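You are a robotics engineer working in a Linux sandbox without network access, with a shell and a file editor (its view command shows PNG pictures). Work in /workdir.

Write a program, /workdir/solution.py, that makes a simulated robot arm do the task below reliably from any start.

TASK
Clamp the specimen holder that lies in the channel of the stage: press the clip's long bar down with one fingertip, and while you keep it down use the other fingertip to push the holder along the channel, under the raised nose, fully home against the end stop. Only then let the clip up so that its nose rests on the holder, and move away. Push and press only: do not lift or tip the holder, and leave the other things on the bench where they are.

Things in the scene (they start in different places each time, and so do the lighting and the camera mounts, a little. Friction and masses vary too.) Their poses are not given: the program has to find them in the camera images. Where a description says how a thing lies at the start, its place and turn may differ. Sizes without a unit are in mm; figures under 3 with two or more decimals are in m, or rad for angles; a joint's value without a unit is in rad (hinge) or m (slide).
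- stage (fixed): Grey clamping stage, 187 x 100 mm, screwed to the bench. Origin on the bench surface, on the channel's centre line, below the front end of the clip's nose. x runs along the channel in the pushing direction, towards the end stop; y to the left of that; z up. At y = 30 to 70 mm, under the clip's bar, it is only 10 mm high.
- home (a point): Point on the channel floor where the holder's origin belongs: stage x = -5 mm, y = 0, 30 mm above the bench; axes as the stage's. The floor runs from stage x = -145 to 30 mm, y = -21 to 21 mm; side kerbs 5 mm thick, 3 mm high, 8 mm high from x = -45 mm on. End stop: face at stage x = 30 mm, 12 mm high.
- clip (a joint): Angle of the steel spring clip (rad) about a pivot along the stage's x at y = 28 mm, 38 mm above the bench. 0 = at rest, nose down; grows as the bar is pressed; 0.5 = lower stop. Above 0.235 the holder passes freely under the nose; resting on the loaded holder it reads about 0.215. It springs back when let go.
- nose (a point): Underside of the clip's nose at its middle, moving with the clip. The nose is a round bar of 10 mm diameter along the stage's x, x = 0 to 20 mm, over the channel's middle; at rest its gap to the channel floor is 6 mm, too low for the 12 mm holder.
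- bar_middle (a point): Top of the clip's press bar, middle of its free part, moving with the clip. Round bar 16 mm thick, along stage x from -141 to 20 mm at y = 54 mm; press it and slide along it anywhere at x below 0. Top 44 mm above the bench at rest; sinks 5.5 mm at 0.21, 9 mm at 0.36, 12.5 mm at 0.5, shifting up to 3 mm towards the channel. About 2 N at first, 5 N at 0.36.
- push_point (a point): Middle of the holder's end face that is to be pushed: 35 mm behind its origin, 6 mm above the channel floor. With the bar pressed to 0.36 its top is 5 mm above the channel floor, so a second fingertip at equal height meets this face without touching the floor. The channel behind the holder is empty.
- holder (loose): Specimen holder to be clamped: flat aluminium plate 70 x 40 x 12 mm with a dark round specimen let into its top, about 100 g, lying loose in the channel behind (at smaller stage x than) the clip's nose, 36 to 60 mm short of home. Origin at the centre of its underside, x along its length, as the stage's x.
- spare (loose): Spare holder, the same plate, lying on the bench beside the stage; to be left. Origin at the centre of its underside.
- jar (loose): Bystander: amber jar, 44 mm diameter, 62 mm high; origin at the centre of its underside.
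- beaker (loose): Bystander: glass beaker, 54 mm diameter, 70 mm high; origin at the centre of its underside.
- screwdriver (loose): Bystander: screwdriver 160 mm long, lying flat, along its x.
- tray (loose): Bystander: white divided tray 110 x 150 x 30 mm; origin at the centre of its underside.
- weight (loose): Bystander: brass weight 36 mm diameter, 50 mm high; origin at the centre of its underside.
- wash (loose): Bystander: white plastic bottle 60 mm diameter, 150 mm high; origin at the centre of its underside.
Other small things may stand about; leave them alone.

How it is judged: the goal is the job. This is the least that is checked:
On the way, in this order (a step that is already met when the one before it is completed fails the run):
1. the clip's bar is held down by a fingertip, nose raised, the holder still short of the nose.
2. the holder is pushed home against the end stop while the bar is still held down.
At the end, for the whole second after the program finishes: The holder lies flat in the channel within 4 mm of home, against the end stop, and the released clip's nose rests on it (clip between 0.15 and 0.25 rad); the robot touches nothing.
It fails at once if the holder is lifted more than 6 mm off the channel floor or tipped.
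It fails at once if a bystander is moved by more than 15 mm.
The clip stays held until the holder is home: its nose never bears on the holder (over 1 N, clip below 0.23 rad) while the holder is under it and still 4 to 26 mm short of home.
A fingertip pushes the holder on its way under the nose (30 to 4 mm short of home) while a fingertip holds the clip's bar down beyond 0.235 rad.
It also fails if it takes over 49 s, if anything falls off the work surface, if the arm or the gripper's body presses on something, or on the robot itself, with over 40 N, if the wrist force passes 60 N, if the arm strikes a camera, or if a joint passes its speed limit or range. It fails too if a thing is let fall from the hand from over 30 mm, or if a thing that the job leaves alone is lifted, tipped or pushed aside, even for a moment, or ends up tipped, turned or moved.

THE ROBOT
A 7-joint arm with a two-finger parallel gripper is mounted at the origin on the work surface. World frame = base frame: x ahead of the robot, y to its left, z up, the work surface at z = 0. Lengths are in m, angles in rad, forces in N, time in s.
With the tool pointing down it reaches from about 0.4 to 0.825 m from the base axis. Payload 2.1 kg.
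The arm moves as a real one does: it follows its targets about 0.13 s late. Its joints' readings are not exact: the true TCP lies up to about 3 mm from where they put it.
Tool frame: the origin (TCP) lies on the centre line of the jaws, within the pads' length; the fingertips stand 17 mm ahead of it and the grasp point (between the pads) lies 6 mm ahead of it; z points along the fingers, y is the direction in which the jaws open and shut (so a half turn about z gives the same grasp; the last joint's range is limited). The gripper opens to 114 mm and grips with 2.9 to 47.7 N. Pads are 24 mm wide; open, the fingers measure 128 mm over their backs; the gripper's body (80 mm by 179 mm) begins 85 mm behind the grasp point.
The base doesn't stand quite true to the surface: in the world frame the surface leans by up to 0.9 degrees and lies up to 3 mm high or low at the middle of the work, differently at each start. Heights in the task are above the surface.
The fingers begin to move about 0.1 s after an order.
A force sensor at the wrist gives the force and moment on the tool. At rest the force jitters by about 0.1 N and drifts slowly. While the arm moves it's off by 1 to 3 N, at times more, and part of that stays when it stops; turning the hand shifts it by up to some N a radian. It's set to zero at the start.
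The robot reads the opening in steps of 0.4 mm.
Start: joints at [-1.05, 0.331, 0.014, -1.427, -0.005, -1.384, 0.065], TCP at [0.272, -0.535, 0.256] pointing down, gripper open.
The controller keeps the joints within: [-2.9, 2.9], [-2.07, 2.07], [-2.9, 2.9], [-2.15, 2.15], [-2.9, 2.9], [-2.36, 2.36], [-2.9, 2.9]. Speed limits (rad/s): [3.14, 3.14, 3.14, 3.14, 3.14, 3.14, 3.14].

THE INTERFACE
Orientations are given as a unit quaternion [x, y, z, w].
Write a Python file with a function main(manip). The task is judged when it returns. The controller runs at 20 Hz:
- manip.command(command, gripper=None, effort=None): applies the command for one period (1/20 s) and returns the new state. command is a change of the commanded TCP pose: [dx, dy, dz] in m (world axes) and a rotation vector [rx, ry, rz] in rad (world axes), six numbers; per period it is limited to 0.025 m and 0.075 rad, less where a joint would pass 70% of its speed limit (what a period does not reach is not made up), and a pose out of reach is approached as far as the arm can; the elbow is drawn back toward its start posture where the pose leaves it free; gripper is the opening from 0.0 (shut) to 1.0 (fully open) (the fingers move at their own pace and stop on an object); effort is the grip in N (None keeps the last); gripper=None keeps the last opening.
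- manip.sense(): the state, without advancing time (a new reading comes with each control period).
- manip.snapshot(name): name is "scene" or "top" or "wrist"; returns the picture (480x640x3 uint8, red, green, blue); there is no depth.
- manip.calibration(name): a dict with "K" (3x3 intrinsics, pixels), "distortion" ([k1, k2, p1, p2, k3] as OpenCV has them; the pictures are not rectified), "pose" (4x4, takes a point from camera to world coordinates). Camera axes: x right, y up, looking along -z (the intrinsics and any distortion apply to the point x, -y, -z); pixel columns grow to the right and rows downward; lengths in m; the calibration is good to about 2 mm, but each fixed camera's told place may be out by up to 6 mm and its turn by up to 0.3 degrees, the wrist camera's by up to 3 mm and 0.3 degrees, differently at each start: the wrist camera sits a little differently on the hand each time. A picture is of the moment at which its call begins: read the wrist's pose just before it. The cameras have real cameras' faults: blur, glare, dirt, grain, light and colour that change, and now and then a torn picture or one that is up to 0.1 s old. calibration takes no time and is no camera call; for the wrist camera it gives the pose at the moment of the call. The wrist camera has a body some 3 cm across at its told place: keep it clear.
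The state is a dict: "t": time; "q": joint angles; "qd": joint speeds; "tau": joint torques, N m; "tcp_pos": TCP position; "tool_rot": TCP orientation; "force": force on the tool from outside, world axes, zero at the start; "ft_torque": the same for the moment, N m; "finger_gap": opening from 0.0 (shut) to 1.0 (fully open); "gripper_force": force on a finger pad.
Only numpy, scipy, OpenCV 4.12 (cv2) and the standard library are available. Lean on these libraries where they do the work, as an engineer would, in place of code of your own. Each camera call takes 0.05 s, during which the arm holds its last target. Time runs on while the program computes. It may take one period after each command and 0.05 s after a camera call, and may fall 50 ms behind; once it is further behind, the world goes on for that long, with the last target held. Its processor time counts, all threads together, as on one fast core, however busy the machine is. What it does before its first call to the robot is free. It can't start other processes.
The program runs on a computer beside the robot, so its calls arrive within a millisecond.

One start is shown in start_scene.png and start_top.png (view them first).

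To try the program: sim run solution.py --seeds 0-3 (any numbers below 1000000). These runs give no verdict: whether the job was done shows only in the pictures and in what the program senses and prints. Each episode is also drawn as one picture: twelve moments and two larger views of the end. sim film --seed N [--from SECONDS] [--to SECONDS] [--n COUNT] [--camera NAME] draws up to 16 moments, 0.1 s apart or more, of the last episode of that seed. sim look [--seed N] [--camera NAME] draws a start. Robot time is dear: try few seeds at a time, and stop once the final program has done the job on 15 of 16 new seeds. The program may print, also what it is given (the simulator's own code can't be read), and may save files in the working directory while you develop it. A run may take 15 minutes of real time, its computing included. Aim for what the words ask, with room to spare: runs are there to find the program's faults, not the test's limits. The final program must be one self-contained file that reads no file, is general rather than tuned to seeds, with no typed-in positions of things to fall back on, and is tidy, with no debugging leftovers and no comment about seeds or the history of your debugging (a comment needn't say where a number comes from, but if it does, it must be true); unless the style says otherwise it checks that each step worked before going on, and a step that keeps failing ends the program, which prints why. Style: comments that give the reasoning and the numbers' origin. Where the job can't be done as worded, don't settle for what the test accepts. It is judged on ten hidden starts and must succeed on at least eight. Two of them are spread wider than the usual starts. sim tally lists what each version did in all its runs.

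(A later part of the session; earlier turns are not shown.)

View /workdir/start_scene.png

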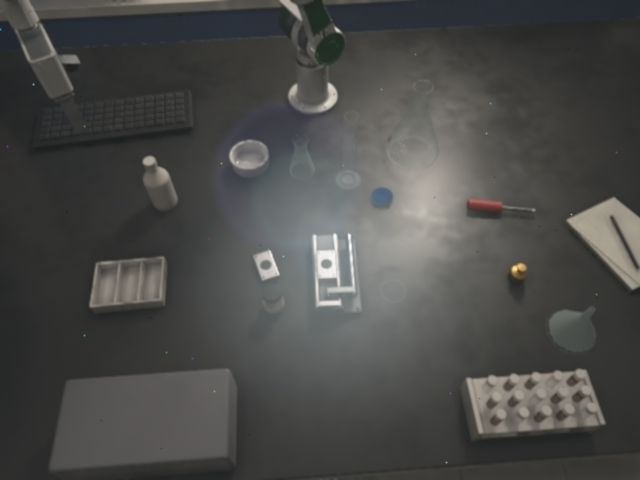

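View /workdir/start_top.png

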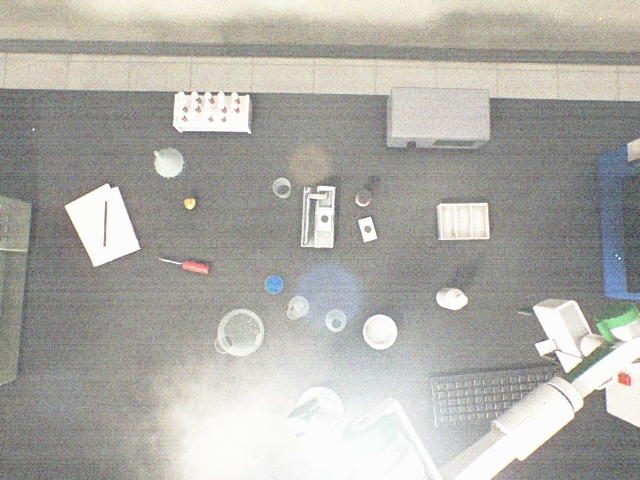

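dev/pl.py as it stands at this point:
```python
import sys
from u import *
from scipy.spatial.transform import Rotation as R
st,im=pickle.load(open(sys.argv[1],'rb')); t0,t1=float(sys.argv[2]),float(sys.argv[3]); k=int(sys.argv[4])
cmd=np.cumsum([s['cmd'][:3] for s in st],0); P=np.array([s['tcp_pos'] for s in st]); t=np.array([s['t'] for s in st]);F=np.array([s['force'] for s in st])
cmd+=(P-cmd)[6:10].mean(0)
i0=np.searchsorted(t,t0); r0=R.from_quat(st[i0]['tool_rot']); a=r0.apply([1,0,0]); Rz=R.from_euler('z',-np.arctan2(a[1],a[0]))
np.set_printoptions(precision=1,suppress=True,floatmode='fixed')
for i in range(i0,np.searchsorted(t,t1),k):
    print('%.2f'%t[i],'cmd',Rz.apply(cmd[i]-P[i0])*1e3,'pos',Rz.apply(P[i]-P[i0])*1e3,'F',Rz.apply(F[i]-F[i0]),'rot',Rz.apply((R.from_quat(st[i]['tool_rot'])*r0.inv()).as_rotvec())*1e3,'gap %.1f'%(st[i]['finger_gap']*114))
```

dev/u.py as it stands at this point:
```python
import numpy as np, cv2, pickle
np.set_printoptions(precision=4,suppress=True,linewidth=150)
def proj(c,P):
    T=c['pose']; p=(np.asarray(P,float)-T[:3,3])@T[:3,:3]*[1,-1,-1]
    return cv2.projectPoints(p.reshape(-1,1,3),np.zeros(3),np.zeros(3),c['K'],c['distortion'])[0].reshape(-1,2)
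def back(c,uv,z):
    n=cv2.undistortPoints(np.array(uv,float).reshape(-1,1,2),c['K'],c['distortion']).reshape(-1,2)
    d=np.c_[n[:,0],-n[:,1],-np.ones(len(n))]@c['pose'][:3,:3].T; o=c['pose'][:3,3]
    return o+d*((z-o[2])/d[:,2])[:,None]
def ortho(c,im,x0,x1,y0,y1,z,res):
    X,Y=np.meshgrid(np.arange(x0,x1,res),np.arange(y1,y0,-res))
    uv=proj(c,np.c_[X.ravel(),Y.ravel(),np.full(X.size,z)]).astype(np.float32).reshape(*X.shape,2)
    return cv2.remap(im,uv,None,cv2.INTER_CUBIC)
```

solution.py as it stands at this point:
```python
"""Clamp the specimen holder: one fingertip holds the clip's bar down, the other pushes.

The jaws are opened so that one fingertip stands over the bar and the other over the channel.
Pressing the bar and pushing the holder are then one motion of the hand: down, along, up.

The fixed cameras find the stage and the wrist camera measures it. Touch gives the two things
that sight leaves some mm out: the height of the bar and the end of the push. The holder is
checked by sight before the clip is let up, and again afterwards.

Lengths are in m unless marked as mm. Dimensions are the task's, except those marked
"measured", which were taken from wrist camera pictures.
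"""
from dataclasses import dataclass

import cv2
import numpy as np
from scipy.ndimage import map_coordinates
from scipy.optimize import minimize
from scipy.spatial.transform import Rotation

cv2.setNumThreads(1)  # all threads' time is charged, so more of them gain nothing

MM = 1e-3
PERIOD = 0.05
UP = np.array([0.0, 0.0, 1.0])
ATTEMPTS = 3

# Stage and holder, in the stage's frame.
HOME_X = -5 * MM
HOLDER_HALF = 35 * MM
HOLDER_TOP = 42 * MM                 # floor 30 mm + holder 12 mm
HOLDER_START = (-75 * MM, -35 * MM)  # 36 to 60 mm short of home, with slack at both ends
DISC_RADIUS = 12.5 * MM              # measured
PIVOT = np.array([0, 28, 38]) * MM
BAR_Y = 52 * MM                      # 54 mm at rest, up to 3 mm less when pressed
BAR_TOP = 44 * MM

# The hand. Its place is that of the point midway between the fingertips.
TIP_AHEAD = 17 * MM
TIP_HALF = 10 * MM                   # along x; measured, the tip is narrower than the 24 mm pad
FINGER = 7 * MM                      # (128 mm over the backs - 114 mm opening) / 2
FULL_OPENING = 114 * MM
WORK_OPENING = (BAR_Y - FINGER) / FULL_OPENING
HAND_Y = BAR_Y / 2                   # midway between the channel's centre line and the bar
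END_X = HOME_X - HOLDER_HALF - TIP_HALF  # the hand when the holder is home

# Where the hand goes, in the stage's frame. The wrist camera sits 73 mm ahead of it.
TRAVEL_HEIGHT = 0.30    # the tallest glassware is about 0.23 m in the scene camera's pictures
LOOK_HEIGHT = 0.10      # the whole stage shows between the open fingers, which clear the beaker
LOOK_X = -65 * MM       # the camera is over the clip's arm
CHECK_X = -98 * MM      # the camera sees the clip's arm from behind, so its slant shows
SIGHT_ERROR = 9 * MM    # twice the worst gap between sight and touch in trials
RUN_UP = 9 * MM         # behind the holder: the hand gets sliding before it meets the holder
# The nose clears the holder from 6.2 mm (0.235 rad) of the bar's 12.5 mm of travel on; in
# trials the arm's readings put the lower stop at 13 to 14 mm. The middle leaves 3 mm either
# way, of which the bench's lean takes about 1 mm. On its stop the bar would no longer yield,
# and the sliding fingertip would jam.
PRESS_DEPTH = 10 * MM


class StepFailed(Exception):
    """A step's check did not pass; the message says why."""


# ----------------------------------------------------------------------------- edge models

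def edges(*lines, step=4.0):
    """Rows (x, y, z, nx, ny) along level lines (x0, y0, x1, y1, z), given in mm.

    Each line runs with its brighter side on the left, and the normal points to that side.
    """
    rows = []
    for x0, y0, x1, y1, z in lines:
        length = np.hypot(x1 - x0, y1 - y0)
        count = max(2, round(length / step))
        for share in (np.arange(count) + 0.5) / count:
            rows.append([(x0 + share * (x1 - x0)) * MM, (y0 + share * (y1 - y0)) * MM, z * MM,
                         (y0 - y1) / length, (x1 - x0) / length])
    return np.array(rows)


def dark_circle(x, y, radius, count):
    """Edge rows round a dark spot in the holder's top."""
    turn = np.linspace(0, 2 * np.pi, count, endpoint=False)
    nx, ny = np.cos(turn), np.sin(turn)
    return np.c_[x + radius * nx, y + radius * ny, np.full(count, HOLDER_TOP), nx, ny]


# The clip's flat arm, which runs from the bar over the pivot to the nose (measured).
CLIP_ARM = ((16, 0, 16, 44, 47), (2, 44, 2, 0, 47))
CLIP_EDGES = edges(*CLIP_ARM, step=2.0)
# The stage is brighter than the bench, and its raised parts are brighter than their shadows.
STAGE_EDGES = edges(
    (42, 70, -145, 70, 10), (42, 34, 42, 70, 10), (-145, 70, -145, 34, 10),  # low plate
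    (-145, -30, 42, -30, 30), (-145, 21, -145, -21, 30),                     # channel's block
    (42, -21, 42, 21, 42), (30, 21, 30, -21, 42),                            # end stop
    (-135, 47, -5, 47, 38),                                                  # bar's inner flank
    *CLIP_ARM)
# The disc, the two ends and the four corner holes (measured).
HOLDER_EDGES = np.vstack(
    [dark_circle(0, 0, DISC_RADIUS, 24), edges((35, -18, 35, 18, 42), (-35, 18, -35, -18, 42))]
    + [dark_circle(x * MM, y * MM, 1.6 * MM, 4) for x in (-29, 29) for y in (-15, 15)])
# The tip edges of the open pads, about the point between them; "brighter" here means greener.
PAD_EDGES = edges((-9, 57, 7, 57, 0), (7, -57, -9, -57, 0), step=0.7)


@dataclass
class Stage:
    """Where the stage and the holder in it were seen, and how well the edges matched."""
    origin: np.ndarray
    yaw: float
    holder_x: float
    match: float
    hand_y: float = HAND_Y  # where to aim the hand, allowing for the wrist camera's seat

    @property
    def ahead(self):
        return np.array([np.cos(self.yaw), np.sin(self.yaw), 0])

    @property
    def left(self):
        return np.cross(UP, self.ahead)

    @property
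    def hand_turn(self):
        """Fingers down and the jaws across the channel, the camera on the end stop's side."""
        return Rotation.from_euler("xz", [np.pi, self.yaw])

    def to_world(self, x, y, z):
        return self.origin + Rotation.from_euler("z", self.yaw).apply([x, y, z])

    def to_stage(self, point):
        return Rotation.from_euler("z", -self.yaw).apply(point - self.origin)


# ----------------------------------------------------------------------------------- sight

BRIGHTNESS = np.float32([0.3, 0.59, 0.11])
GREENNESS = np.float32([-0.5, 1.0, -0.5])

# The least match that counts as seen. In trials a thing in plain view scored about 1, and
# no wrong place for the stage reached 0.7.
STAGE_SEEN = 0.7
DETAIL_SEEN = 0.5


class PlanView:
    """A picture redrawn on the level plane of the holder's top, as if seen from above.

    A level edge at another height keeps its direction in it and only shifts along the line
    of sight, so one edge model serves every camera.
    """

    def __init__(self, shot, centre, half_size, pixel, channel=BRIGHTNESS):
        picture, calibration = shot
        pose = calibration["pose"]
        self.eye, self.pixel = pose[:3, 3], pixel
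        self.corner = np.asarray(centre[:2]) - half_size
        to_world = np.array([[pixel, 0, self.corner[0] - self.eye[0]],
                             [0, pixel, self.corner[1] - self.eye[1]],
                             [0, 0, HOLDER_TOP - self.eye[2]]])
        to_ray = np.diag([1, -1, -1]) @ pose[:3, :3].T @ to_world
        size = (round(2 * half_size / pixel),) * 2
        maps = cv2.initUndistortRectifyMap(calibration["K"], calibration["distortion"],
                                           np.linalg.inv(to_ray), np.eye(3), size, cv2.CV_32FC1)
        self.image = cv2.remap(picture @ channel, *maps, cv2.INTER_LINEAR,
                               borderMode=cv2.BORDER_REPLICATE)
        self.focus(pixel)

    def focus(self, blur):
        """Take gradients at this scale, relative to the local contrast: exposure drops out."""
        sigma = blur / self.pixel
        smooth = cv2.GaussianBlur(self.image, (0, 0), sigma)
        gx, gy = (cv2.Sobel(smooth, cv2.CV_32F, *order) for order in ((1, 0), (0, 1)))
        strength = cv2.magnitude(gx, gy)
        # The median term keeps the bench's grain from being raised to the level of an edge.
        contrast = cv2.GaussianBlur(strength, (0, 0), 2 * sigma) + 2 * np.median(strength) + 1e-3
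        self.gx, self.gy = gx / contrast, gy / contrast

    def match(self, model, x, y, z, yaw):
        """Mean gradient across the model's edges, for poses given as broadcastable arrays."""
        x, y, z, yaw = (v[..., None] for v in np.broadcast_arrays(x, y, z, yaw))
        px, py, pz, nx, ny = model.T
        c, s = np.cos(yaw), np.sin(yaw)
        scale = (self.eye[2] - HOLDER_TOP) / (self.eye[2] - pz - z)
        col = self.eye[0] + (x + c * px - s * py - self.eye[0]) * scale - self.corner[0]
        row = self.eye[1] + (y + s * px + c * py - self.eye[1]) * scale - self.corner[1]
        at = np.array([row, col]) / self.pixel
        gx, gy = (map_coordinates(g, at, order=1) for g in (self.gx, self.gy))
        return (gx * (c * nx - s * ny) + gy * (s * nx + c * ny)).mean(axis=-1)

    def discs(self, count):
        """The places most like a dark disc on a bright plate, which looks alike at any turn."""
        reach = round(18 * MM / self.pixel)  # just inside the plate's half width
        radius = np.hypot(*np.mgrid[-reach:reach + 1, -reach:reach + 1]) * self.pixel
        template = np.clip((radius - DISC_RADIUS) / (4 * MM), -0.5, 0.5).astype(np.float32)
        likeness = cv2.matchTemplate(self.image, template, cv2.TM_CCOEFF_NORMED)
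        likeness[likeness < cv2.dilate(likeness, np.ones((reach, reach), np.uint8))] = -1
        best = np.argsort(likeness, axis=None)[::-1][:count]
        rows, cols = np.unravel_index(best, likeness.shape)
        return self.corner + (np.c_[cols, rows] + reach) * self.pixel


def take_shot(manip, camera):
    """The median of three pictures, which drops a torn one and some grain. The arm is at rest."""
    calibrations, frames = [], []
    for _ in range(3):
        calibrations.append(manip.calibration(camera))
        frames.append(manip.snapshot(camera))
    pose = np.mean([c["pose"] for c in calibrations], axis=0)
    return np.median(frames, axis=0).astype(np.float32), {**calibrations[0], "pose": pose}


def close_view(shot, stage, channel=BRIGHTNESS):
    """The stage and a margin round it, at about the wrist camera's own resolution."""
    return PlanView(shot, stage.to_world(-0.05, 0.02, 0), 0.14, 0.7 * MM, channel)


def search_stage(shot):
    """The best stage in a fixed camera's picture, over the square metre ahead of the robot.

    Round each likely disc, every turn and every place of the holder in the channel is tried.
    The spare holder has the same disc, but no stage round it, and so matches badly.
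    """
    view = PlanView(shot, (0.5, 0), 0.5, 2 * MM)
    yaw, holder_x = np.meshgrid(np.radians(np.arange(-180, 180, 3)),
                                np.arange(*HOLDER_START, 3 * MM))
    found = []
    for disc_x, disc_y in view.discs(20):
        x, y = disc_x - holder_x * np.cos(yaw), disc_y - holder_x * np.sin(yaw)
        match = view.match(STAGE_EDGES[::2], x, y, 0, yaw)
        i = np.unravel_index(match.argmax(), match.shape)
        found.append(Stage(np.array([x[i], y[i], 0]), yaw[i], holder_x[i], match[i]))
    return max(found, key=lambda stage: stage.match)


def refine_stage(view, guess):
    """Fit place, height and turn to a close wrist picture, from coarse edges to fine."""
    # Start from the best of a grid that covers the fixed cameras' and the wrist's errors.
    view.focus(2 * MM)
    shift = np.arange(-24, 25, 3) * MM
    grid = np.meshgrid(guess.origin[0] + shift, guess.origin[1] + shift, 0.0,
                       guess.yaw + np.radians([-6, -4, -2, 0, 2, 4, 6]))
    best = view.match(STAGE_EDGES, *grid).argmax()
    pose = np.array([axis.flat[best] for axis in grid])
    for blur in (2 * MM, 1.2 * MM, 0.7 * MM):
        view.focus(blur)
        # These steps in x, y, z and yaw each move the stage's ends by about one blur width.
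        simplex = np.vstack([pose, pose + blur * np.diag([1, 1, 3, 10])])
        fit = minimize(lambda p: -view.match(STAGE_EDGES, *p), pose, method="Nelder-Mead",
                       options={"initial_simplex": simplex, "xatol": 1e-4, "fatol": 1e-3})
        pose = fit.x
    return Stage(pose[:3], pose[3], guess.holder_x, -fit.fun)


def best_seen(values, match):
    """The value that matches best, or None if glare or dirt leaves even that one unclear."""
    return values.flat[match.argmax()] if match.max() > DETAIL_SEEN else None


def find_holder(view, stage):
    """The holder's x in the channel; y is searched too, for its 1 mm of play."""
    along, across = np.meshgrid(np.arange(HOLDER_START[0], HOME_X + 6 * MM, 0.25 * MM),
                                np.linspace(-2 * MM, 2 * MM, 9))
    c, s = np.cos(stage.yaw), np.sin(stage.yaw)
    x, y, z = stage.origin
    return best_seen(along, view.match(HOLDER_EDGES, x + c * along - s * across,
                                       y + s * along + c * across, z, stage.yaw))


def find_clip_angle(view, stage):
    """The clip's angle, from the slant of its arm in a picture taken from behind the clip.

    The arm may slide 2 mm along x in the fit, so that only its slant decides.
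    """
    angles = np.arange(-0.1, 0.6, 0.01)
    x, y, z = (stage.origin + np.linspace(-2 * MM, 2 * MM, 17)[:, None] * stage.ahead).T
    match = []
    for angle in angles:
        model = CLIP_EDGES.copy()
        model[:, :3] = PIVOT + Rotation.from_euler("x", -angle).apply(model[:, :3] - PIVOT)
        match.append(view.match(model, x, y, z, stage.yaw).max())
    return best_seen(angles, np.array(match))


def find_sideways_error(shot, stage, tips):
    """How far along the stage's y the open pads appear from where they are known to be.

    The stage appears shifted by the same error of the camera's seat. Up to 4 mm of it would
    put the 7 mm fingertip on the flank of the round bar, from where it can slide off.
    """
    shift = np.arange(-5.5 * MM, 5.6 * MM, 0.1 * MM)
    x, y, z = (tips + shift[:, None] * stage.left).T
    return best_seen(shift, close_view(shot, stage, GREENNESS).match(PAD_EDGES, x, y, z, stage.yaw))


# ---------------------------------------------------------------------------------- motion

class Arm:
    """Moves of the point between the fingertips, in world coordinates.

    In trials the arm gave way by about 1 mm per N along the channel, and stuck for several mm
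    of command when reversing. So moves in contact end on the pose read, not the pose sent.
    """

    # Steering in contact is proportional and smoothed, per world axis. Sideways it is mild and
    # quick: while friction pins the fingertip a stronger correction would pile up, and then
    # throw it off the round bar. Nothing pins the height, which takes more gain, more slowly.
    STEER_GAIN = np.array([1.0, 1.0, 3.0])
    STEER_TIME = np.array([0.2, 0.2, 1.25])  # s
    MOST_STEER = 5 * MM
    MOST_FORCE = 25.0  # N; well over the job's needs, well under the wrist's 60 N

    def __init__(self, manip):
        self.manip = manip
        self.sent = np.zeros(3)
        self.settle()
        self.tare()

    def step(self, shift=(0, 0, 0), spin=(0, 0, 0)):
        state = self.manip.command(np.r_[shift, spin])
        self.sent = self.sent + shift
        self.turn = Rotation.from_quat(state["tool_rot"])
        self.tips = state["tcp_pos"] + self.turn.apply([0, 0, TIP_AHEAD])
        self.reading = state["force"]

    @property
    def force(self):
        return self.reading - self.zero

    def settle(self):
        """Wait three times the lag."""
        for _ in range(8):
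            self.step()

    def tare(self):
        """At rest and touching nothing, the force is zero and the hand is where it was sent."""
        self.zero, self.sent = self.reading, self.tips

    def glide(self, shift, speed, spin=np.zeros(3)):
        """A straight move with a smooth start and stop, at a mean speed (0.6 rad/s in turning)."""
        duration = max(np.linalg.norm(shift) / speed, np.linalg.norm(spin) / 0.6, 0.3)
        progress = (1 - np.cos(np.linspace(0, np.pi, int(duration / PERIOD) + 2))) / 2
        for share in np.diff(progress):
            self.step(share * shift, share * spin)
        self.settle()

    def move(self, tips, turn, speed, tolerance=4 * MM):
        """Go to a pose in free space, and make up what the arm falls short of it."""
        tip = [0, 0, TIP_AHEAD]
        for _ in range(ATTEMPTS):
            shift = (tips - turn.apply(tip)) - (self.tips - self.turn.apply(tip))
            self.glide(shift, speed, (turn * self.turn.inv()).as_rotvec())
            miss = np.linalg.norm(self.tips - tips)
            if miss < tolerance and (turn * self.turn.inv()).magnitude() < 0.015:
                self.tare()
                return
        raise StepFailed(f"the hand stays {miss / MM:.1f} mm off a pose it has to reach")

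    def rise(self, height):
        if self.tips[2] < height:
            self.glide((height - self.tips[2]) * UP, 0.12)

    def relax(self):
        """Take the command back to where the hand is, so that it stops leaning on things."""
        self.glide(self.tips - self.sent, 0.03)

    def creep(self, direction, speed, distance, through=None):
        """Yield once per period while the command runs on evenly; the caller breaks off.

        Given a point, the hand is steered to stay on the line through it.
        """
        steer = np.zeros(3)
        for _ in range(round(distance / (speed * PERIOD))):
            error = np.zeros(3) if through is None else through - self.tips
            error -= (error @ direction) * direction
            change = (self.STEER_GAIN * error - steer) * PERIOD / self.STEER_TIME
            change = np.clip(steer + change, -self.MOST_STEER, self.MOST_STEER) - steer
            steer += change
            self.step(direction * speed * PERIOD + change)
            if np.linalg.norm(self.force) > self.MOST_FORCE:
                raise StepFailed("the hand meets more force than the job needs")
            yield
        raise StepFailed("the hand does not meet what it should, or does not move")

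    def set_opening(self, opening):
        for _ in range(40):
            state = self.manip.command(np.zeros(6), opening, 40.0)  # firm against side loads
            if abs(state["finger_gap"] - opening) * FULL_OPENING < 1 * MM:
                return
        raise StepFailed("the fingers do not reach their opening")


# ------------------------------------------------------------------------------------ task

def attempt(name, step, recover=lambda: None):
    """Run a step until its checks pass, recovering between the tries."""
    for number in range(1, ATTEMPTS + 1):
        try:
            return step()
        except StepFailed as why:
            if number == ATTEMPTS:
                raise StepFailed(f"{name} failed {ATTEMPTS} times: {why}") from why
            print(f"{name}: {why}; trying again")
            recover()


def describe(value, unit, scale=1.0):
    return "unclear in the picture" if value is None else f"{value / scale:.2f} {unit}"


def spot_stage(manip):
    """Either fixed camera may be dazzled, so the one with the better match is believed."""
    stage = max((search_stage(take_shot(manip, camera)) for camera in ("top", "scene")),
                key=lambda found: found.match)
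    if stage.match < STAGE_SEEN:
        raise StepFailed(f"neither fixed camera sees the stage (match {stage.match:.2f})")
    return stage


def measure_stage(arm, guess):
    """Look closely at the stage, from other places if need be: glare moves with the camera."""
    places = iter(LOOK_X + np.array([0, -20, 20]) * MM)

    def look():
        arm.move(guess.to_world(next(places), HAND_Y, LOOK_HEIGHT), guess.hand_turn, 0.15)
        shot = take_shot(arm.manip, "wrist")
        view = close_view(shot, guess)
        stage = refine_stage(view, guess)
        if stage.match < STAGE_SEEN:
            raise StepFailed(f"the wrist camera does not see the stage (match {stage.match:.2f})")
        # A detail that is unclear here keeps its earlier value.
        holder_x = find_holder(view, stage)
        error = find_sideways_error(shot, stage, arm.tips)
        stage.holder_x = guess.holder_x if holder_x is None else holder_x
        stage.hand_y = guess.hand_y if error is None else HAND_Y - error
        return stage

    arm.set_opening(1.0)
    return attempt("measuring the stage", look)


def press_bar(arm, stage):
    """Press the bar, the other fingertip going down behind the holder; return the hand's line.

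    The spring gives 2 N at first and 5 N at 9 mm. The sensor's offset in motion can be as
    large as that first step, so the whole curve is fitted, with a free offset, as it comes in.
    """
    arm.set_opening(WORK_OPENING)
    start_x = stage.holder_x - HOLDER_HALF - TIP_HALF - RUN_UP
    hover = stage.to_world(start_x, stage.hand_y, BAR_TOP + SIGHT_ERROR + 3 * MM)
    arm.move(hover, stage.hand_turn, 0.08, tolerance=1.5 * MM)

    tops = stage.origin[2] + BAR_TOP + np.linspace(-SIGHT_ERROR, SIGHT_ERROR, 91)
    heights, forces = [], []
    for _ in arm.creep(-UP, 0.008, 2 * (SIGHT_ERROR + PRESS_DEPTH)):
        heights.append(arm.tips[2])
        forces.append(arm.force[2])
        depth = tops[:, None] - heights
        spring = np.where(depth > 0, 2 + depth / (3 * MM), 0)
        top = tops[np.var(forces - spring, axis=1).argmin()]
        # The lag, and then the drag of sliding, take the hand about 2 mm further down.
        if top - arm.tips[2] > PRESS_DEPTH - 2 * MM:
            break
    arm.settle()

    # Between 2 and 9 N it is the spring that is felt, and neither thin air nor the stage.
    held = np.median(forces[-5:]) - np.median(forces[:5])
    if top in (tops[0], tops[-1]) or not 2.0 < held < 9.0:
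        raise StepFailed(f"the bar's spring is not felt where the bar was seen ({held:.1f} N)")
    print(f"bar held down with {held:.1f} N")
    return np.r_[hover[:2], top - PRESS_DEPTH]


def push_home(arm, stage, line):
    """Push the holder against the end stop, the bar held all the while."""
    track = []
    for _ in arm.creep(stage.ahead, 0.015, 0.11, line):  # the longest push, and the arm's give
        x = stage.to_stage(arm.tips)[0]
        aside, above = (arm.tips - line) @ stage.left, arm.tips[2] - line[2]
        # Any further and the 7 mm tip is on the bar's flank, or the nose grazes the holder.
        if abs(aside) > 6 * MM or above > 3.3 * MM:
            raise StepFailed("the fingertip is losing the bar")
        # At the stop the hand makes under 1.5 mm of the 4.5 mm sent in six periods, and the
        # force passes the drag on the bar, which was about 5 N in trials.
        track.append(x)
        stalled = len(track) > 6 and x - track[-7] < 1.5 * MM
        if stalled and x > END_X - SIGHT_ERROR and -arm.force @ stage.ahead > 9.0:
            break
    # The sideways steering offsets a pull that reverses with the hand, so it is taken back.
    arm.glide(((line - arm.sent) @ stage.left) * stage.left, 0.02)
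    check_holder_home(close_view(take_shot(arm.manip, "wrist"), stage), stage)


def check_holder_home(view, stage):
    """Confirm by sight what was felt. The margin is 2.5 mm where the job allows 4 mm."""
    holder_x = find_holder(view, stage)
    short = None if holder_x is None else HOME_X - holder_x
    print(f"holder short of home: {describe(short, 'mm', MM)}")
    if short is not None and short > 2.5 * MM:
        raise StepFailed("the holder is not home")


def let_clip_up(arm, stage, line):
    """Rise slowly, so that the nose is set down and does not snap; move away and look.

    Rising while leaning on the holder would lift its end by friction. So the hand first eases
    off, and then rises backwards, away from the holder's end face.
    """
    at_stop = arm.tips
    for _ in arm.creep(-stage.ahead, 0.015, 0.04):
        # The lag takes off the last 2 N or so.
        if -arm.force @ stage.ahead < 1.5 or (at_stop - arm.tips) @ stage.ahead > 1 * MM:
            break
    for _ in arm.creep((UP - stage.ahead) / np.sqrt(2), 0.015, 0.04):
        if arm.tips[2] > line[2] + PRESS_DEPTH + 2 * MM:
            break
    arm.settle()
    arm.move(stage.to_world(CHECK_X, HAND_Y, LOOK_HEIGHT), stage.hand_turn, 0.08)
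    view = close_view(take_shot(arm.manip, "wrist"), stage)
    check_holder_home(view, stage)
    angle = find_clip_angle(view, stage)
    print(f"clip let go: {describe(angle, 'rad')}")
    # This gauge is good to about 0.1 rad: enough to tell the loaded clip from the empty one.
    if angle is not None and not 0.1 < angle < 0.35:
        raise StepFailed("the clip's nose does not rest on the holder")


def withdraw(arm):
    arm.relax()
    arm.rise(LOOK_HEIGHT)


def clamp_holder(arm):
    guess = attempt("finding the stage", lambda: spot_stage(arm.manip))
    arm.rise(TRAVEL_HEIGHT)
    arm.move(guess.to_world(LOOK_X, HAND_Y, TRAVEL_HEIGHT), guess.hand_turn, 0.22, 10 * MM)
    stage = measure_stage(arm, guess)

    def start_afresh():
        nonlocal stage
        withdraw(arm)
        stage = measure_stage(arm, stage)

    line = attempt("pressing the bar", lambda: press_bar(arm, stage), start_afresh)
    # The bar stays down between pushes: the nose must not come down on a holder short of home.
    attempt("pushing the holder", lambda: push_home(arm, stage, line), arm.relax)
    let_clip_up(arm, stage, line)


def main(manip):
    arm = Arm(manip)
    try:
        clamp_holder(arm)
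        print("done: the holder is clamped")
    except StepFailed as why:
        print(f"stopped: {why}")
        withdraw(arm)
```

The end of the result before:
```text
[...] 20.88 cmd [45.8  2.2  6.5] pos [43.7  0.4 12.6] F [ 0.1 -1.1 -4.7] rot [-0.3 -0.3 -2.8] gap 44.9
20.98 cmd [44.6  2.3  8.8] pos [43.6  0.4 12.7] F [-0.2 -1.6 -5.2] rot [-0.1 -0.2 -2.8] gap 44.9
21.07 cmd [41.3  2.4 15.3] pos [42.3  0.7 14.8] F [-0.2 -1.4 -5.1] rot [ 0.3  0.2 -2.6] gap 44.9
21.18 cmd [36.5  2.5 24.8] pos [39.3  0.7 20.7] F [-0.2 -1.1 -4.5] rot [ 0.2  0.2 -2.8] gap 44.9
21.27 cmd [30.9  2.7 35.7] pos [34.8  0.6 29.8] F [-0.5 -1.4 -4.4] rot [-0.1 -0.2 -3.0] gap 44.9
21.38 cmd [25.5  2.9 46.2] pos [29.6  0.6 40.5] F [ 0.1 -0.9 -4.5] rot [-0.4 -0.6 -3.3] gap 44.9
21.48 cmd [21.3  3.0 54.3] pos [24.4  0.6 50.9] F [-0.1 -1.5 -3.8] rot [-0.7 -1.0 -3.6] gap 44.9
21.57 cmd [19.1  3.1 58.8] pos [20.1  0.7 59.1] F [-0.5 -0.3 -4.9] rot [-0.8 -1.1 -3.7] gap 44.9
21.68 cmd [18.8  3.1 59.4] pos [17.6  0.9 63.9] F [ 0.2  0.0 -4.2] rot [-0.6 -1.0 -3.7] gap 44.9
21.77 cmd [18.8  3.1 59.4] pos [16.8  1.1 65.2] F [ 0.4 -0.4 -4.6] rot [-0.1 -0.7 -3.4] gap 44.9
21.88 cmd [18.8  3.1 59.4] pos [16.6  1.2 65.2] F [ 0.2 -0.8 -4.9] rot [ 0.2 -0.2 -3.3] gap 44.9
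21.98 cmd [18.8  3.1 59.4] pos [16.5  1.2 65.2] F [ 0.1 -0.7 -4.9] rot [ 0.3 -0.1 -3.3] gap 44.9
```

```bash
cd /workdir; python3 - <<'E'
s=open('solution.py').read()
def rep(a,b):
    global s
    assert s.count(a)==1,a
    s=s.replace(a,b)
def between(a,b,new):
    global s
    i=s.index(a); j=s.index(b,i); s=s[:i]+new+s[j:]
between('    @property\n    def hand_turn','    def to_world','')
rep('''.apply(point - self.origin)
''','''.apply(point - self.origin)

    def hand_pose(self, x, y, z):
        """Place and turn: fingers down, jaws across the channel, camera on the end stop's side.

        Near the base the hand leans forward, which takes the wrist (some 0.25 m up) back into
        reach. Leaning about the jaws' axis keeps the two fingertips level with each other.
        """
        tips = self.to_world(x, y, z)
        lean = np.clip((NEAREST_UPRIGHT - np.hypot(*tips[:2])) / 0.25, 0, 0.2)
        return tips, Rotation.from_euler("xyz", [np.pi, lean, self.yaw])
''')
rep('''SIGHT_ERROR = 9''','''NEAREST_UPRIGHT = 0.42  # from the base; in trials the elbow was then 0.04 rad off its limit
SIGHT_ERROR = 9''')
rep("guess.to_world(next(places), HAND_Y, LOOK_HEIGHT), guess.hand_turn,","*guess.hand_pose(next(places), HAND_Y, LOOK_HEIGHT),")
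rep("hover = stage.to_world(start_x","hover, turn = stage.hand_pose(start_x")
rep("hover, stage.hand_turn,","hover, turn,")
rep("stage.to_world(CHECK_X, HAND_Y, LOOK_HEIGHT), stage.hand_turn,","*stage.hand_pose(CHECK_X, HAND_Y, LOOK_HEIGHT),")
rep("guess.to_world(LOOK_X, HAND_Y, TRAVEL_HEIGHT), guess.hand_turn, 0.22, 10 * MM","*guess.hand_pose(LOOK_X, HAND_Y, TRAVEL_HEIGHT), 0.22, tolerance=10 * MM")
rep("(UP - stage.ahead) / np.sqrt(2), 0.015, 0.04","(2 * UP - stage.ahead) / np.sqrt(5), 0.012, 0.035")
rep("and then rises backwards, away","and then rises a little backwards, away")
open('solution.py','w').write(s)
E
sed 's/^class W:/S.NEAREST_UPRIGHT=0.47\nclass W:/' dev/log.py > dev/lean.py; sim run dev/lean.py --seeds 35; for s in 8 31; do sim run dev/log.py --seeds $s; done
```

```text
seed 35: ran (22.67 s, 0.53 s of it while the program computed)
  peaks (forces smoothed over 0.04 s; joint_speed as a share of its limit): {'wrist_N': 16.33, 'joint_speed': 0.5}
  printed:
      stage [ 0.5218 -0.1131 -0.0051] yaw 18 holder -61.7 match 1.10 hand_y 25.9
    bar held down with 3.5 N
    holder short of home: 0.50 mm
      top 50.2 end x -49.0 dy -1.4..1.1 dz -0.5..1.1 (under nose max 1.1) t 11.3 minq4 -2.00
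    holder short of home: -0.25 mm
    clip let go: 0.18 rad
      release dy -0.7..2.5 mindz 0.0 Fx at lift 3.0 dx -1.1, peakF 16.0
    done: the holder is clamped
      [1.3, 0.63, 0.82, 0.98, 1.4] /workdir/dev/run_223035673.pkl
seed 35 drawn, picture: /workdir/pics/film_19_35.png
1 run
seed 8: ran (22.53 s, 0.48 s of it while the program computed)
  peaks (forces smoothed over 0.04 s; joint_speed as a share of its limit): {'wrist_N': 15.53, 'joint_speed': 0.16}
  printed:
      stage [ 0.6657  0.229  -0.0046] yaw 12 holder -43.2 match 1.18 hand_y 24.7
    bar held down with 3.6 N
    holder short of home: -0.50 mm
      top 46.6 end x -49.1 dy -1.1..1.3 dz -1.2..1.0 (under nose max 1.0) t 13.1 minq4 -1.68
    holder short of home: -0.75 mm
    clip let go: 0.15 rad
      release dy -0.4..0.4 mindz -0.1 Fx at lift 3.1 dx -0.7, peakF 15.5
    done: the holder is clamped
      [1.44, 1.06, 0.96, 1.14, 1.15] /workdir/dev/run_223066467.pkl
seed 8 drawn, picture: /workdir/pics/film_20_8.png
1 run
seed 31: ran (21.52 s, 0.47 s of it while the program computed)
  peaks (forces smoothed over 0.04 s; joint_speed as a share of its limit): {'wrist_N': 17.73, 'joint_speed': 0.16}
  printed:
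      stage [ 0.6429 -0.23   -0.0042] yaw -1 holder -48.5 match 1.00 hand_y 27.9
    bar held down with 3.8 N
    holder short of home: 0.50 mm
      top 48.0 end x -51.6 dy -3.7..0.2 dz -1.0..0.6 (under nose max -0.2) t 11.2 minq4 -1.74
    holder short of home: -1.00 mm
    clip let go: 0.23 rad
      release dy -3.7..-2.9 mindz -0.4 Fx at lift -0.4 dx -0.2, peakF 17.5
    done: the holder is clamped
      [1.23, 1.06, 0.8, 0.86, 1.46] /workdir/dev/run_223096436.pkl
seed 31 drawn, picture: /workdir/pics/film_21_31.png
1 run
```

```bash
cd /workdir/dev; python3 pl.py run_223096436.pkl 9.0 19 3; python3 -c "
from u import *
st,_=pickle.load(open('run_223035673.pkl','rb'))
Q=np.array([s['qd'] for s in st]);i=np.argsort(-np.abs(Q).max(1))[:4]
for k in i: print(st[k]['t'],Q[k])
F=np.array([s['force'] for s in st]); print(len(st))
"; python3 pl.py run_223035673.pkl 11.0 21 4
```

View /workdir/pics/film_19_35.png

```text
9.03 cmd [ 3.6  1.9 -6.5] pos [0.0 0.0 0.0] F [0.0 0.0 0.0] rot [0.0 0.0 0.0] gap 44.9
9.18 cmd [ 3.6  1.9 -7.7] pos [ 0.1 -0.1 -1.7] F [ 0.8  0.3 -0.1] rot [ 0.2  0.6 -0.1] gap 44.9
9.32 cmd [ 3.6  1.9 -8.9] pos [-0.1  0.0 -3.3] F [ 0.5 -0.1  0.2] rot [0.4 1.5 0.0] gap 44.9
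9.47 cmd [  3.6   1.9 -10.1] pos [-0.3  0.1 -4.8] F [ 0.4 -0.1 -0.0] rot [ 0.6  1.9 -0.0] gap 44.9
9.62 cmd [  3.6   1.9 -11.3] pos [-0.3  0.1 -6.0] F [ 0.6  0.3 -0.3] rot [ 0.6  2.1 -0.0] gap 44.9
9.78 cmd [  3.6   1.9 -12.5] pos [-0.3  0.1 -6.9] F [0.4 0.1 1.3] rot [0.6 1.9 2.8] gap 44.9
9.93 cmd [  3.6   1.9 -13.7] pos [-0.2  0.2 -7.9] F [0.6 0.4 2.1] rot [0.9 2.1 4.5] gap 44.9
10.07 cmd [  3.6   1.9 -14.9] pos [-0.3  0.5 -9.3] F [0.4 0.6 2.7] rot [1.1 2.2 2.6] gap 44.9
10.22 cmd [  3.6   1.9 -16.1] pos [ -0.3   0.6 -10.6] F [0.2 1.3 2.8] rot [1.3 2.3 1.6] gap 44.9
10.38 cmd [  3.6   1.9 -17.3] pos [ -0.3   0.7 -11.8] F [0.4 1.2 3.0] rot [1.4 2.4 0.9] gap 44.9
10.53 cmd [  3.6   1.9 -18.5] pos [ -0.3   0.7 -13.0] F [1.0 1.2 3.8] rot [1.4 2.4 0.2] gap 44.9
10.68 cmd [  3.6   1.9 -19.7] pos [ -0.3   0.6 -14.2] F [0.6 1.4 3.6] rot [1.2 2.4 0.1] gap 44.9
10.82 cmd [  3.6   1.9 -20.5] pos [ -0.3   0.5 -15.4] F [1.1 1.9 4.6] rot [1.2 2.3 0.0] gap 44.9
10.97 cmd [  3.6   1.9 -20.5] pos [ -0.3   0.4 -16.0] F [0.8 2.0 4.3] rot [1.0 2.1 0.1] gap 44.9
11.12 cmd [  3.6   1.9 -20.5] pos [ -0.3   0.4 -16.1] F [0.9 2.0 4.5] rot [1.0 2.1 0.1] gap 44.9
11.28 cmd [  5.1   1.9 -20.6] pos [ -0.3   0.4 -16.4] F [1.0 1.9 4.7] rot [ 0.9  2.1 -0.2] gap 44.9
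11.43 cmd [  7.3   1.9 -20.5] pos [ -0.2   0.2 -17.5] F [0.7 1.4 5.0] rot [1.1 5.1 0.5] gap 44.9
11.57 cmd [  9.6   1.9 -20.3] pos [  0.0   0.2 -17.5] F [-1.8  1.9  4.8] rot [ 2.1 10.6  1.3] gap 44.9
11.72 cmd [ 11.8   1.9 -20.0] pos [  1.5   0.1 -17.6] F [-2.8  2.6  5.1] rot [ 2.5 12.3 -0.3] gap 44.9
11.88 cmd [ 14.1   2.0 -19.8] pos [  2.7  -0.0 -17.6] F [-4.7  1.9  5.2] rot [ 2.5 14.6  0.9] gap 44.9
12.03 cmd [ 16.3   2.1 -19.5] pos [  4.3  -0.3 -17.6] F [-4.5  1.7  4.7] rot [ 2.4 15.6  0.7] gap 44.9
12.18 cmd [ 18.6   2.4 -19.4] pos [  6.6  -0.5 -17.3] F [-5.0  1.8  4.7] rot [ 2.1 15.5  0.2] gap 44.9
12.32 cmd [ 20.8   2.5 -19.3] pos [  8.6  -0.7 -17.2] F [-4.6  1.6  4.7] rot [ 2.0 15.7 -0.4] gap 44.9
12.47 cmd [ 23.1   2.8 -19.3] pos [ 10.8  -0.8 -17.1] F [-5.1  1.4  4.2] rot [ 1.9 15.5 -1.1] gap 44.9
12.62 cmd [ 25.3   2.9 -19.3] pos [ 13.0  -0.9 -17.1] F [-4.9  1.7  4.8] rot [ 1.9 15.5 -1.7] gap 44.9
12.78 cmd [ 27.6   3.0 -19.4] pos [ 15.1  -1.0 -17.1] F [-4.9  1.4  5.1] rot [ 1.7 15.6 -1.8] gap 44.9
12.93 cmd [ 29.8   3.1 -19.4] pos [ 17.3  -1.1 -17.1] F [-5.3  1.2  5.1] rot [ 1.5 15.6 -2.2] gap 44.9
13.07 cmd [ 32.1   3.2 -19.4] pos [ 19.5  -1.2 -17.1] F [-5.1  0.9  5.3] rot [ 1.3 15.6 -2.5] gap 44.9
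13.22 cmd [ 34.3   3.3 -19.4] pos [ 21.6  -1.4 -17.1] F [-5.5  1.1  5.2] rot [ 1.1 15.8 -2.8] gap 44.9
13.38 cmd [ 36.6   3.5 -19.5] pos [ 23.7  -1.5 -17.1] F [-5.2  1.0  4.7] rot [ 0.8 15.9 -3.2] gap 44.9
13.53 cmd [ 38.8   3.6 -19.5] pos [ 25.8  -1.7 -17.1] F [-4.9  1.3  5.2] rot [ 0.6 16.1 -3.6] gap 44.9
13.68 cmd [ 41.1   3.8 -19.5] pos [ 27.9  -1.8 -17.1] F [-5.0  1.5  5.1] rot [ 0.4 16.2 -4.0] gap 44.9
13.82 cmd [ 43.3   4.0 -19.5] pos [ 30.0  -2.1 -17.1] F [-4.7  1.4  5.1] rot [ 0.4 16.2 -4.7] gap 44.9
13.97 cmd [ 45.6   4.2 -19.5] pos [ 32.1  -2.3 -17.1] F [-5.3  1.9  5.2] rot [ 0.4 16.3 -5.3] gap 44.9
14.12 cmd [ 47.8   4.4 -19.5] pos [ 34.2  -2.6 -17.1] F [-5.2  1.4  5.1] rot [ 0.1 16.3 -5.8] gap 44.9
14.28 cmd [ 50.1   4.6 -19.6] pos [ 36.4  -2.8 -17.0] F [-5.0  0.9  5.4] rot [-0.4 16.5 -6.0] gap 44.9
14.43 cmd [ 52.3   4.9 -19.6] pos [ 38.5  -2.9 -17.0] F [-5.5  1.0  5.3] rot [-0.8 16.6 -6.3] gap 44.9
14.57 cmd [ 54.6   5.0 -19.6] pos [ 40.7  -3.0 -17.0] F [-5.5  0.5  5.6] rot [-1.1 16.7 -6.5] gap 44.9
14.72 cmd [ 56.8   5.1 -19.6] pos [ 42.8  -3.1 -17.0] F [-5.4  0.9  5.5] rot [-1.4 16.7 -6.6] gap 44.9
14.88 cmd [ 59.1   5.2 -19.7] pos [ 45.1  -3.1 -17.0] F [-5.2 -0.2  5.7] rot [-1.6 16.8 -6.5] gap 44.9
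15.03 cmd [ 61.3   5.3 -19.7] pos [ 47.3  -3.2 -17.0] F [-5.3  0.5  5.9] rot [-2.0 16.9 -6.5] gap 44.9
15.18 cmd [ 63.6   5.4 -19.7] pos [ 49.5  -3.3 -17.0] F [-5.8  0.6  6.1] rot [-2.4 17.0 -6.2] gap 44.9
15.32 cmd [ 65.8   5.5 -19.7] pos [ 50.2  -3.4 -17.1] F [-7.2  1.7  7.8] rot [-1.1 20.2 -9.3] gap 44.9
15.47 cmd [ 67.3   5.3 -19.7] pos [ 50.4  -3.4 -17.1] F [-9.9  2.5  9.3] rot [ -0.4  24.8 -11.4] gap 44.9
15.62 cmd [ 67.3   2.9 -19.7] pos [ 50.5  -3.4 -17.1] F [-11.1   3.4  10.2] rot [  0.3  27.1 -11.6] gap 44.9
15.78 cmd [ 67.3   2.0 -19.7] pos [ 50.5  -3.5 -17.1] F [-11.8   3.9  11.3] rot [  1.4  28.6 -10.4] gap 44.9
15.93 cmd [ 67.3   2.0 -19.7] pos [ 50.5  -3.5 -17.1] F [-12.1   3.7  11.2] rot [  1.6  28.9 -10.0] gap 44.9
16.07 cmd [ 67.3   2.0 -19.7] pos [ 50.5  -3.5 -17.1] F [-12.1   3.9  11.2] rot [  1.6  28.9 -10.0] gap 44.9
16.38 cmd [ 65.8   2.0 -19.7] pos [ 50.5  -3.5 -17.1] F [-12.1   3.8  11.1] rot [  1.6  28.9 -10.0] gap 44.9
16.52 cmd [ 63.6   2.0 -19.7] pos [ 50.5  -3.5 -17.1] F [-11.7   4.1  11.9] rot [ 1.5 28.8 -9.9] gap 44.9
16.68 cmd [ 61.3   2.0 -19.7] pos [ 50.4  -3.5 -17.2] F [-9.8  2.8 11.2] rot [ 0.8 25.2 -9.5] gap 44.9
16.82 cmd [ 59.1   2.0 -19.7] pos [ 50.3  -3.4 -17.2] F [-7.6  1.8  9.9] rot [ 0.0 20.4 -9.0] gap 44.9
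16.98 cmd [ 56.8   2.0 -19.7] pos [ 50.2  -3.4 -17.2] F [-5.8  0.8  7.9] rot [-0.9 15.6 -8.5] gap 44.9
17.12 cmd [ 54.6   2.0 -19.7] pos [ 50.1  -3.4 -17.2] F [-3.1 -0.0  5.8] rot [-1.5 10.6 -8.4] gap 44.9
17.27 cmd [ 52.3   2.0 -19.7] pos [ 49.9  -3.3 -16.9] F [-1.1 -0.4  5.3] rot [-2.2  5.7 -8.2] gap 44.9
17.43 cmd [ 51.1   2.0 -18.6] pos [ 49.8  -3.2 -16.2] F [ 0.3 -0.1  5.4] rot [-2.8  0.9 -8.4] gap 44.9
17.57 cmd [ 50.3   2.0 -17.0] pos [ 49.8  -3.0 -15.1] F [ 0.1 -0.5  4.7] rot [-3.3 -2.1 -7.8] gap 44.9
17.73 cmd [ 49.4   2.0 -15.4] pos [ 49.2  -2.6 -13.2] F [ 2.3 -0.7  3.5] rot [-2.9 -4.5 -7.7] gap 44.9
17.88 cmd [ 48.6   2.0 -13.8] pos [ 45.6  -1.4 -11.6] F [0.5 0.0 0.5] rot [-0.3  1.8 -2.0] gap 44.9
18.02 cmd [ 47.8   2.0 -12.2] pos [ 41.6   0.7 -11.1] F [-0.2  0.3 -0.3] rot [ 2.6 10.2 -0.3] gap 44.9
18.18 cmd [ 47.0   2.0 -10.6] pos [43.9  1.2 -8.6] F [0.8 0.4 0.2] rot [0.7 2.1 1.6] gap 44.9
18.32 cmd [46.2  2.0 -9.0] pos [43.4  0.9 -6.3] F [ 0.5  0.1 -0.5] rot [0.5 1.3 1.5] gap 44.9
18.48 cmd [45.4  2.0 -7.4] pos [42.7  1.5 -4.4] F [ 0.5  0.3 -0.0] rot [0.8 1.7 2.3] gap 44.9
18.62 cmd [45.4  2.0 -7.4] pos [42.0  1.1 -3.2] F [ 0.8  0.2 -0.2] rot [0.8 1.6 1.6] gap 44.9
18.77 cmd [45.4  2.0 -7.4] pos [41.6  0.6 -3.1] F [ 0.1  0.1 -0.0] rot [0.7 2.0 0.7] gap 44.9
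18.93 cmd [45.1  2.0 -6.9] pos [41.5  0.3 -3.1] F [0.2 0.3 0.2] rot [0.7 2.1 0.2] gap 44.9
14.075 [ 0.0316  0.0361  0.0487  0.1001 -0.2852 -0.3644 -1.1803]
13.425 [-0.0106  0.0321  0.1404  0.0792 -0.4081 -0.4052 -0.8697]
16.025 [ 0.0032  0.0084 -0.0007  0.0406  0.01    0.0825  0.7972]
15.525 [-0.0094  0.0225  0.0818  0.1536 -0.0362 -0.3265 -0.7717]
402
11.03 cmd [ 2.4  2.1 -3.9] pos [0.0 0.0 0.0] F [0.0 0.0 0.0] rot [0.0 0.0 0.0] gap 44.9
11.22 cmd [ 2.4  2.1 -3.9] pos [-0.0 -0.0 -0.2] F [ 0.5 -0.2  0.4] rot [-0.2 -0.2 -0.1] gap 44.9
11.43 cmd [ 4.7  2.1 -4.1] pos [-0.4 -0.2 -0.7] F [-0.6 -1.1 -2.5] rot [-0.7  1.3  0.3] gap 44.9
11.62 cmd [ 7.7  2.0 -4.1] pos [-1.2  0.4 -0.7] F [-2.7 -1.2  0.7] rot [ 2.7 10.4  0.1] gap 44.9
11.82 cmd [10.7  2.0 -4.2] pos [ 1.0 -0.5 -1.0] F [-4.1 -0.3  0.5] rot [ 3.5 10.2 -3.0] gap 44.9
12.03 cmd [13.7  2.4 -4.1] pos [ 4.4 -0.7 -0.9] F [-4.7 -0.9 -0.3] rot [ 2.2  8.8 -4.1] gap 44.9
12.22 cmd [16.7  2.7 -4.3] pos [ 9.6 -0.9 -0.4] F [-5.5 -1.1  0.1] rot [-0.1  4.2 -3.9] gap 44.9
12.43 cmd [19.7  2.9 -4.5] pos [13.2 -1.1 -0.5] F [-5.2 -1.1  0.5] rot [-1.3  2.2 -4.5] gap 44.9
12.62 cmd [22.7  3.2 -4.7] pos [17.3 -1.3 -0.5] F [-5.3 -1.8  0.6] rot [-4.5  2.3  2.0] gap 44.9
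12.82 cmd [25.7  3.2 -4.8] pos [21.2 -0.5 -0.6] F [-4.9 -1.8  0.9] rot [-3.1  0.2  0.3] gap 44.9
13.03 cmd [28.7  2.2 -4.8] pos [26.4  0.6 -0.6] F [-4.3 -2.5  0.7] rot [-1.9 -2.2  3.4] gap 44.9
13.22 cmd [31.7  1.8 -4.7] pos [26.5  0.4 -1.2] F [-4.5 -1.2  0.6] rot [ 1.3  2.1 -0.4] gap 44.9
13.43 cmd [34.7  1.8 -4.5] pos [33.2  0.2 -1.1] F [ 0.6 -1.3 -1.6] rot [-0.7 -6.1 -1.6] gap 44.9
13.62 cmd [37.7  1.4 -4.5] pos [35.3  0.9 -0.7] F [-2.3 -2.0  0.4] rot [ 1.8 -2.7  1.5] gap 44.9
13.82 cmd [40.7  1.2 -4.5] pos [35.6  0.8 -1.2] F [-4.4 -1.4  0.4] rot [3.3 2.8 0.8] gap 44.9
14.03 cmd [43.7  1.4 -4.3] pos [38.2 -0.1 -1.2] F [-4.9 -1.5  0.2] rot [ 2.2  2.5 -1.1] gap 44.9
14.22 cmd [46.7  1.7 -4.4] pos [44.3  0.5 -0.2] F [-2.4 -1.5  0.2] rot [ 0.4 -3.2  0.5] gap 44.9
14.43 cmd [49.7  1.6 -4.6] pos [44.6  0.4 -0.9] F [-3.3 -1.4  0.4] rot [1.5 2.3 0.6] gap 44.9
14.62 cmd [52.7  2.1 -4.5] pos [47.7 -0.9 -0.7] F [-3.6 -1.3  0.9] rot [-0.0  1.2 -0.7] gap 44.9
14.82 cmd [55.7  2.7 -4.5] pos [48.3 -0.9 -1.1] F [-4.9 -1.7 -0.3] rot [ 0.4  5.2 -2.8] gap 44.9
15.03 cmd [58.7  2.8 -4.4] pos [53.2 -0.5 -0.7] F [-4.7 -1.9  0.5] rot [-1.2  2.1 -0.6] gap 44.9
15.22 cmd [61.7  2.3 -4.6] pos [58.7  0.2 -0.2] F [-3.3 -2.1  0.2] rot [-3.0 -0.8  4.8] gap 44.9
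15.43 cmd [64.7  2.0 -4.7] pos [58.9  0.1 -1.1] F [-5.0 -1.3  1.0] rot [ 1.1  3.4 -0.3] gap 44.9
15.62 cmd [67.7  2.1 -4.5] pos [64.8  0.1 -0.5] F [-2.9 -2.1 -0.1] rot [-2.6 -1.4  1.4] gap 44.9
15.82 cmd [70.7  2.1 -4.6] pos [65.0 -0.1 -0.8] F [-5.0 -1.0  1.8] rot [ 1.0  3.1 -1.7] gap 44.9
16.02 cmd [73.7  2.1 -4.6] pos [65.3 -0.2 -0.7] F [-8.1  1.6 -0.7] rot [ 2.7  7.4 -7.1] gap 44.9
16.23 cmd [76.7  2.5 -4.6] pos [65.8 -0.8 -0.8] F [-7.7  1.4  3.6] rot [  1.3  11.2 -20.3] gap 44.9
16.43 cmd [79.7  2.6 -4.6] pos [66.1 -0.7 -0.8] F [-10.7   1.2   5.4] rot [  2.0  17.2 -21.8] gap 44.9
16.62 cmd [79.7  2.3 -4.6] pos [66.2 -0.8 -0.8] F [-11.6   1.7   6.5] rot [  2.6  20.5 -22.5] gap 44.9
16.82 cmd [79.7  2.2 -4.6] pos [66.2 -0.8 -0.8] F [-11.8   2.0   6.7] rot [  2.8  21.0 -22.6] gap 44.9
17.02 cmd [79.7  2.2 -4.6] pos [66.2 -0.8 -0.8] F [-11.8   2.0   6.7] rot [  2.8  21.1 -22.7] gap 44.9
17.38 cmd [78.2  2.2 -4.6] pos [66.2 -0.8 -0.8] F [-11.9   1.8   6.7] rot [  2.4  21.5 -22.0] gap 44.9
17.57 cmd [75.2  2.2 -4.6] pos [66.1 -0.8 -0.9] F [-11.4   1.5   7.0] rot [  3.2  20.7 -21.6] gap 44.9
17.77 cmd [72.2  2.2 -4.6] pos [66.0 -0.8 -0.9] F [-9.1  1.7  6.3] rot [  2.2  15.2 -20.1] gap 44.9
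17.98 cmd [69.2  2.2 -4.6] pos [65.8 -0.8 -0.9] F [-6.4  1.4  4.9] rot [  1.0   9.1 -18.5] gap 44.9
18.18 cmd [66.2  2.2 -4.6] pos [65.6 -0.7 -0.9] F [-4.2 -0.4  3.6] rot [ -0.8   3.6 -16.2] gap 44.9
18.38 cmd [63.2  2.2 -4.6] pos [65.5 -0.7 -1.0] F [-2.6 -2.3  2.2] rot [ -2.7  -1.8 -13.9] gap 44.9
18.57 cmd [61.6  2.2 -3.0] pos [65.3 -0.6 -0.7] F [-1.3 -3.4  0.4] rot [ -4.1  -6.8 -10.8] gap 44.9
18.77 cmd [60.6  2.2 -0.8] pos [64.5 -0.1  1.1] F [ 2.0 -3.4 -1.3] rot [ -2.8 -11.0  -0.2] gap 44.9
18.98 cmd [59.5  2.2  1.3] pos [58.5  2.5  2.6] F [-0.5 -1.9 -3.7] rot [1.7 1.0 3.5] gap 44.9
19.18 cmd [58.4  2.2  3.5] pos [56.4  1.2  5.3] F [-0.9 -1.9 -4.3] rot [0.7 1.4 1.4] gap 44.9
19.38 cmd [57.3  2.2  5.6] pos [55.2  0.3  7.9] F [-0.6 -1.7 -5.0] rot [ 0.2  0.8 -0.0] gap 44.9
19.57 cmd [56.3  2.2  7.7] pos [54.1 -0.0 10.2] F [-0.8 -2.1 -4.8] rot [ 0.0  0.6 -0.4] gap 44.9
19.77 cmd [55.7  2.2  8.8] pos [53.1 -0.1 12.2] F [-0.6 -1.7 -4.1] rot [-0.1  0.5 -0.4] gap 44.9
19.98 cmd [55.7  2.2  8.8] pos [52.9 -0.1 12.5] F [-0.5 -1.9 -4.4] rot [-0.0  0.7 -0.4] gap 44.9
20.18 cmd [54.1  2.2 10.8] pos [52.8 -0.1 12.7] F [-0.5 -2.2 -4.2] rot [-0.1  0.4 -0.2] gap 44.9
20.38 cmd [42.9  2.2 24.8] pos [47.0  0.1 19.7] F [ 0.5 -1.1 -4.8] rot [-0.2 -7.7  0.8] gap 44.9
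20.57 cmd [28.0  2.3 43.6] pos [33.5 -0.1 37.1] F [-2.1 -1.0 -5.1] rot [ -0.5 -29.1  -0.2] gap 44.9
20.77 cmd [19.1  2.4 54.7] pos [20.6 -0.2 53.5] F [-1.1 -1.9 -4.2] rot [ -0.7 -49.7  -0.7] gap 44.9
20.98 cmd [18.7  2.4 55.2] pos [16.2  0.1 58.8] F [-0.7 -2.0 -4.5] rot [ -0.3 -56.4  -0.4] gap 44.9
```

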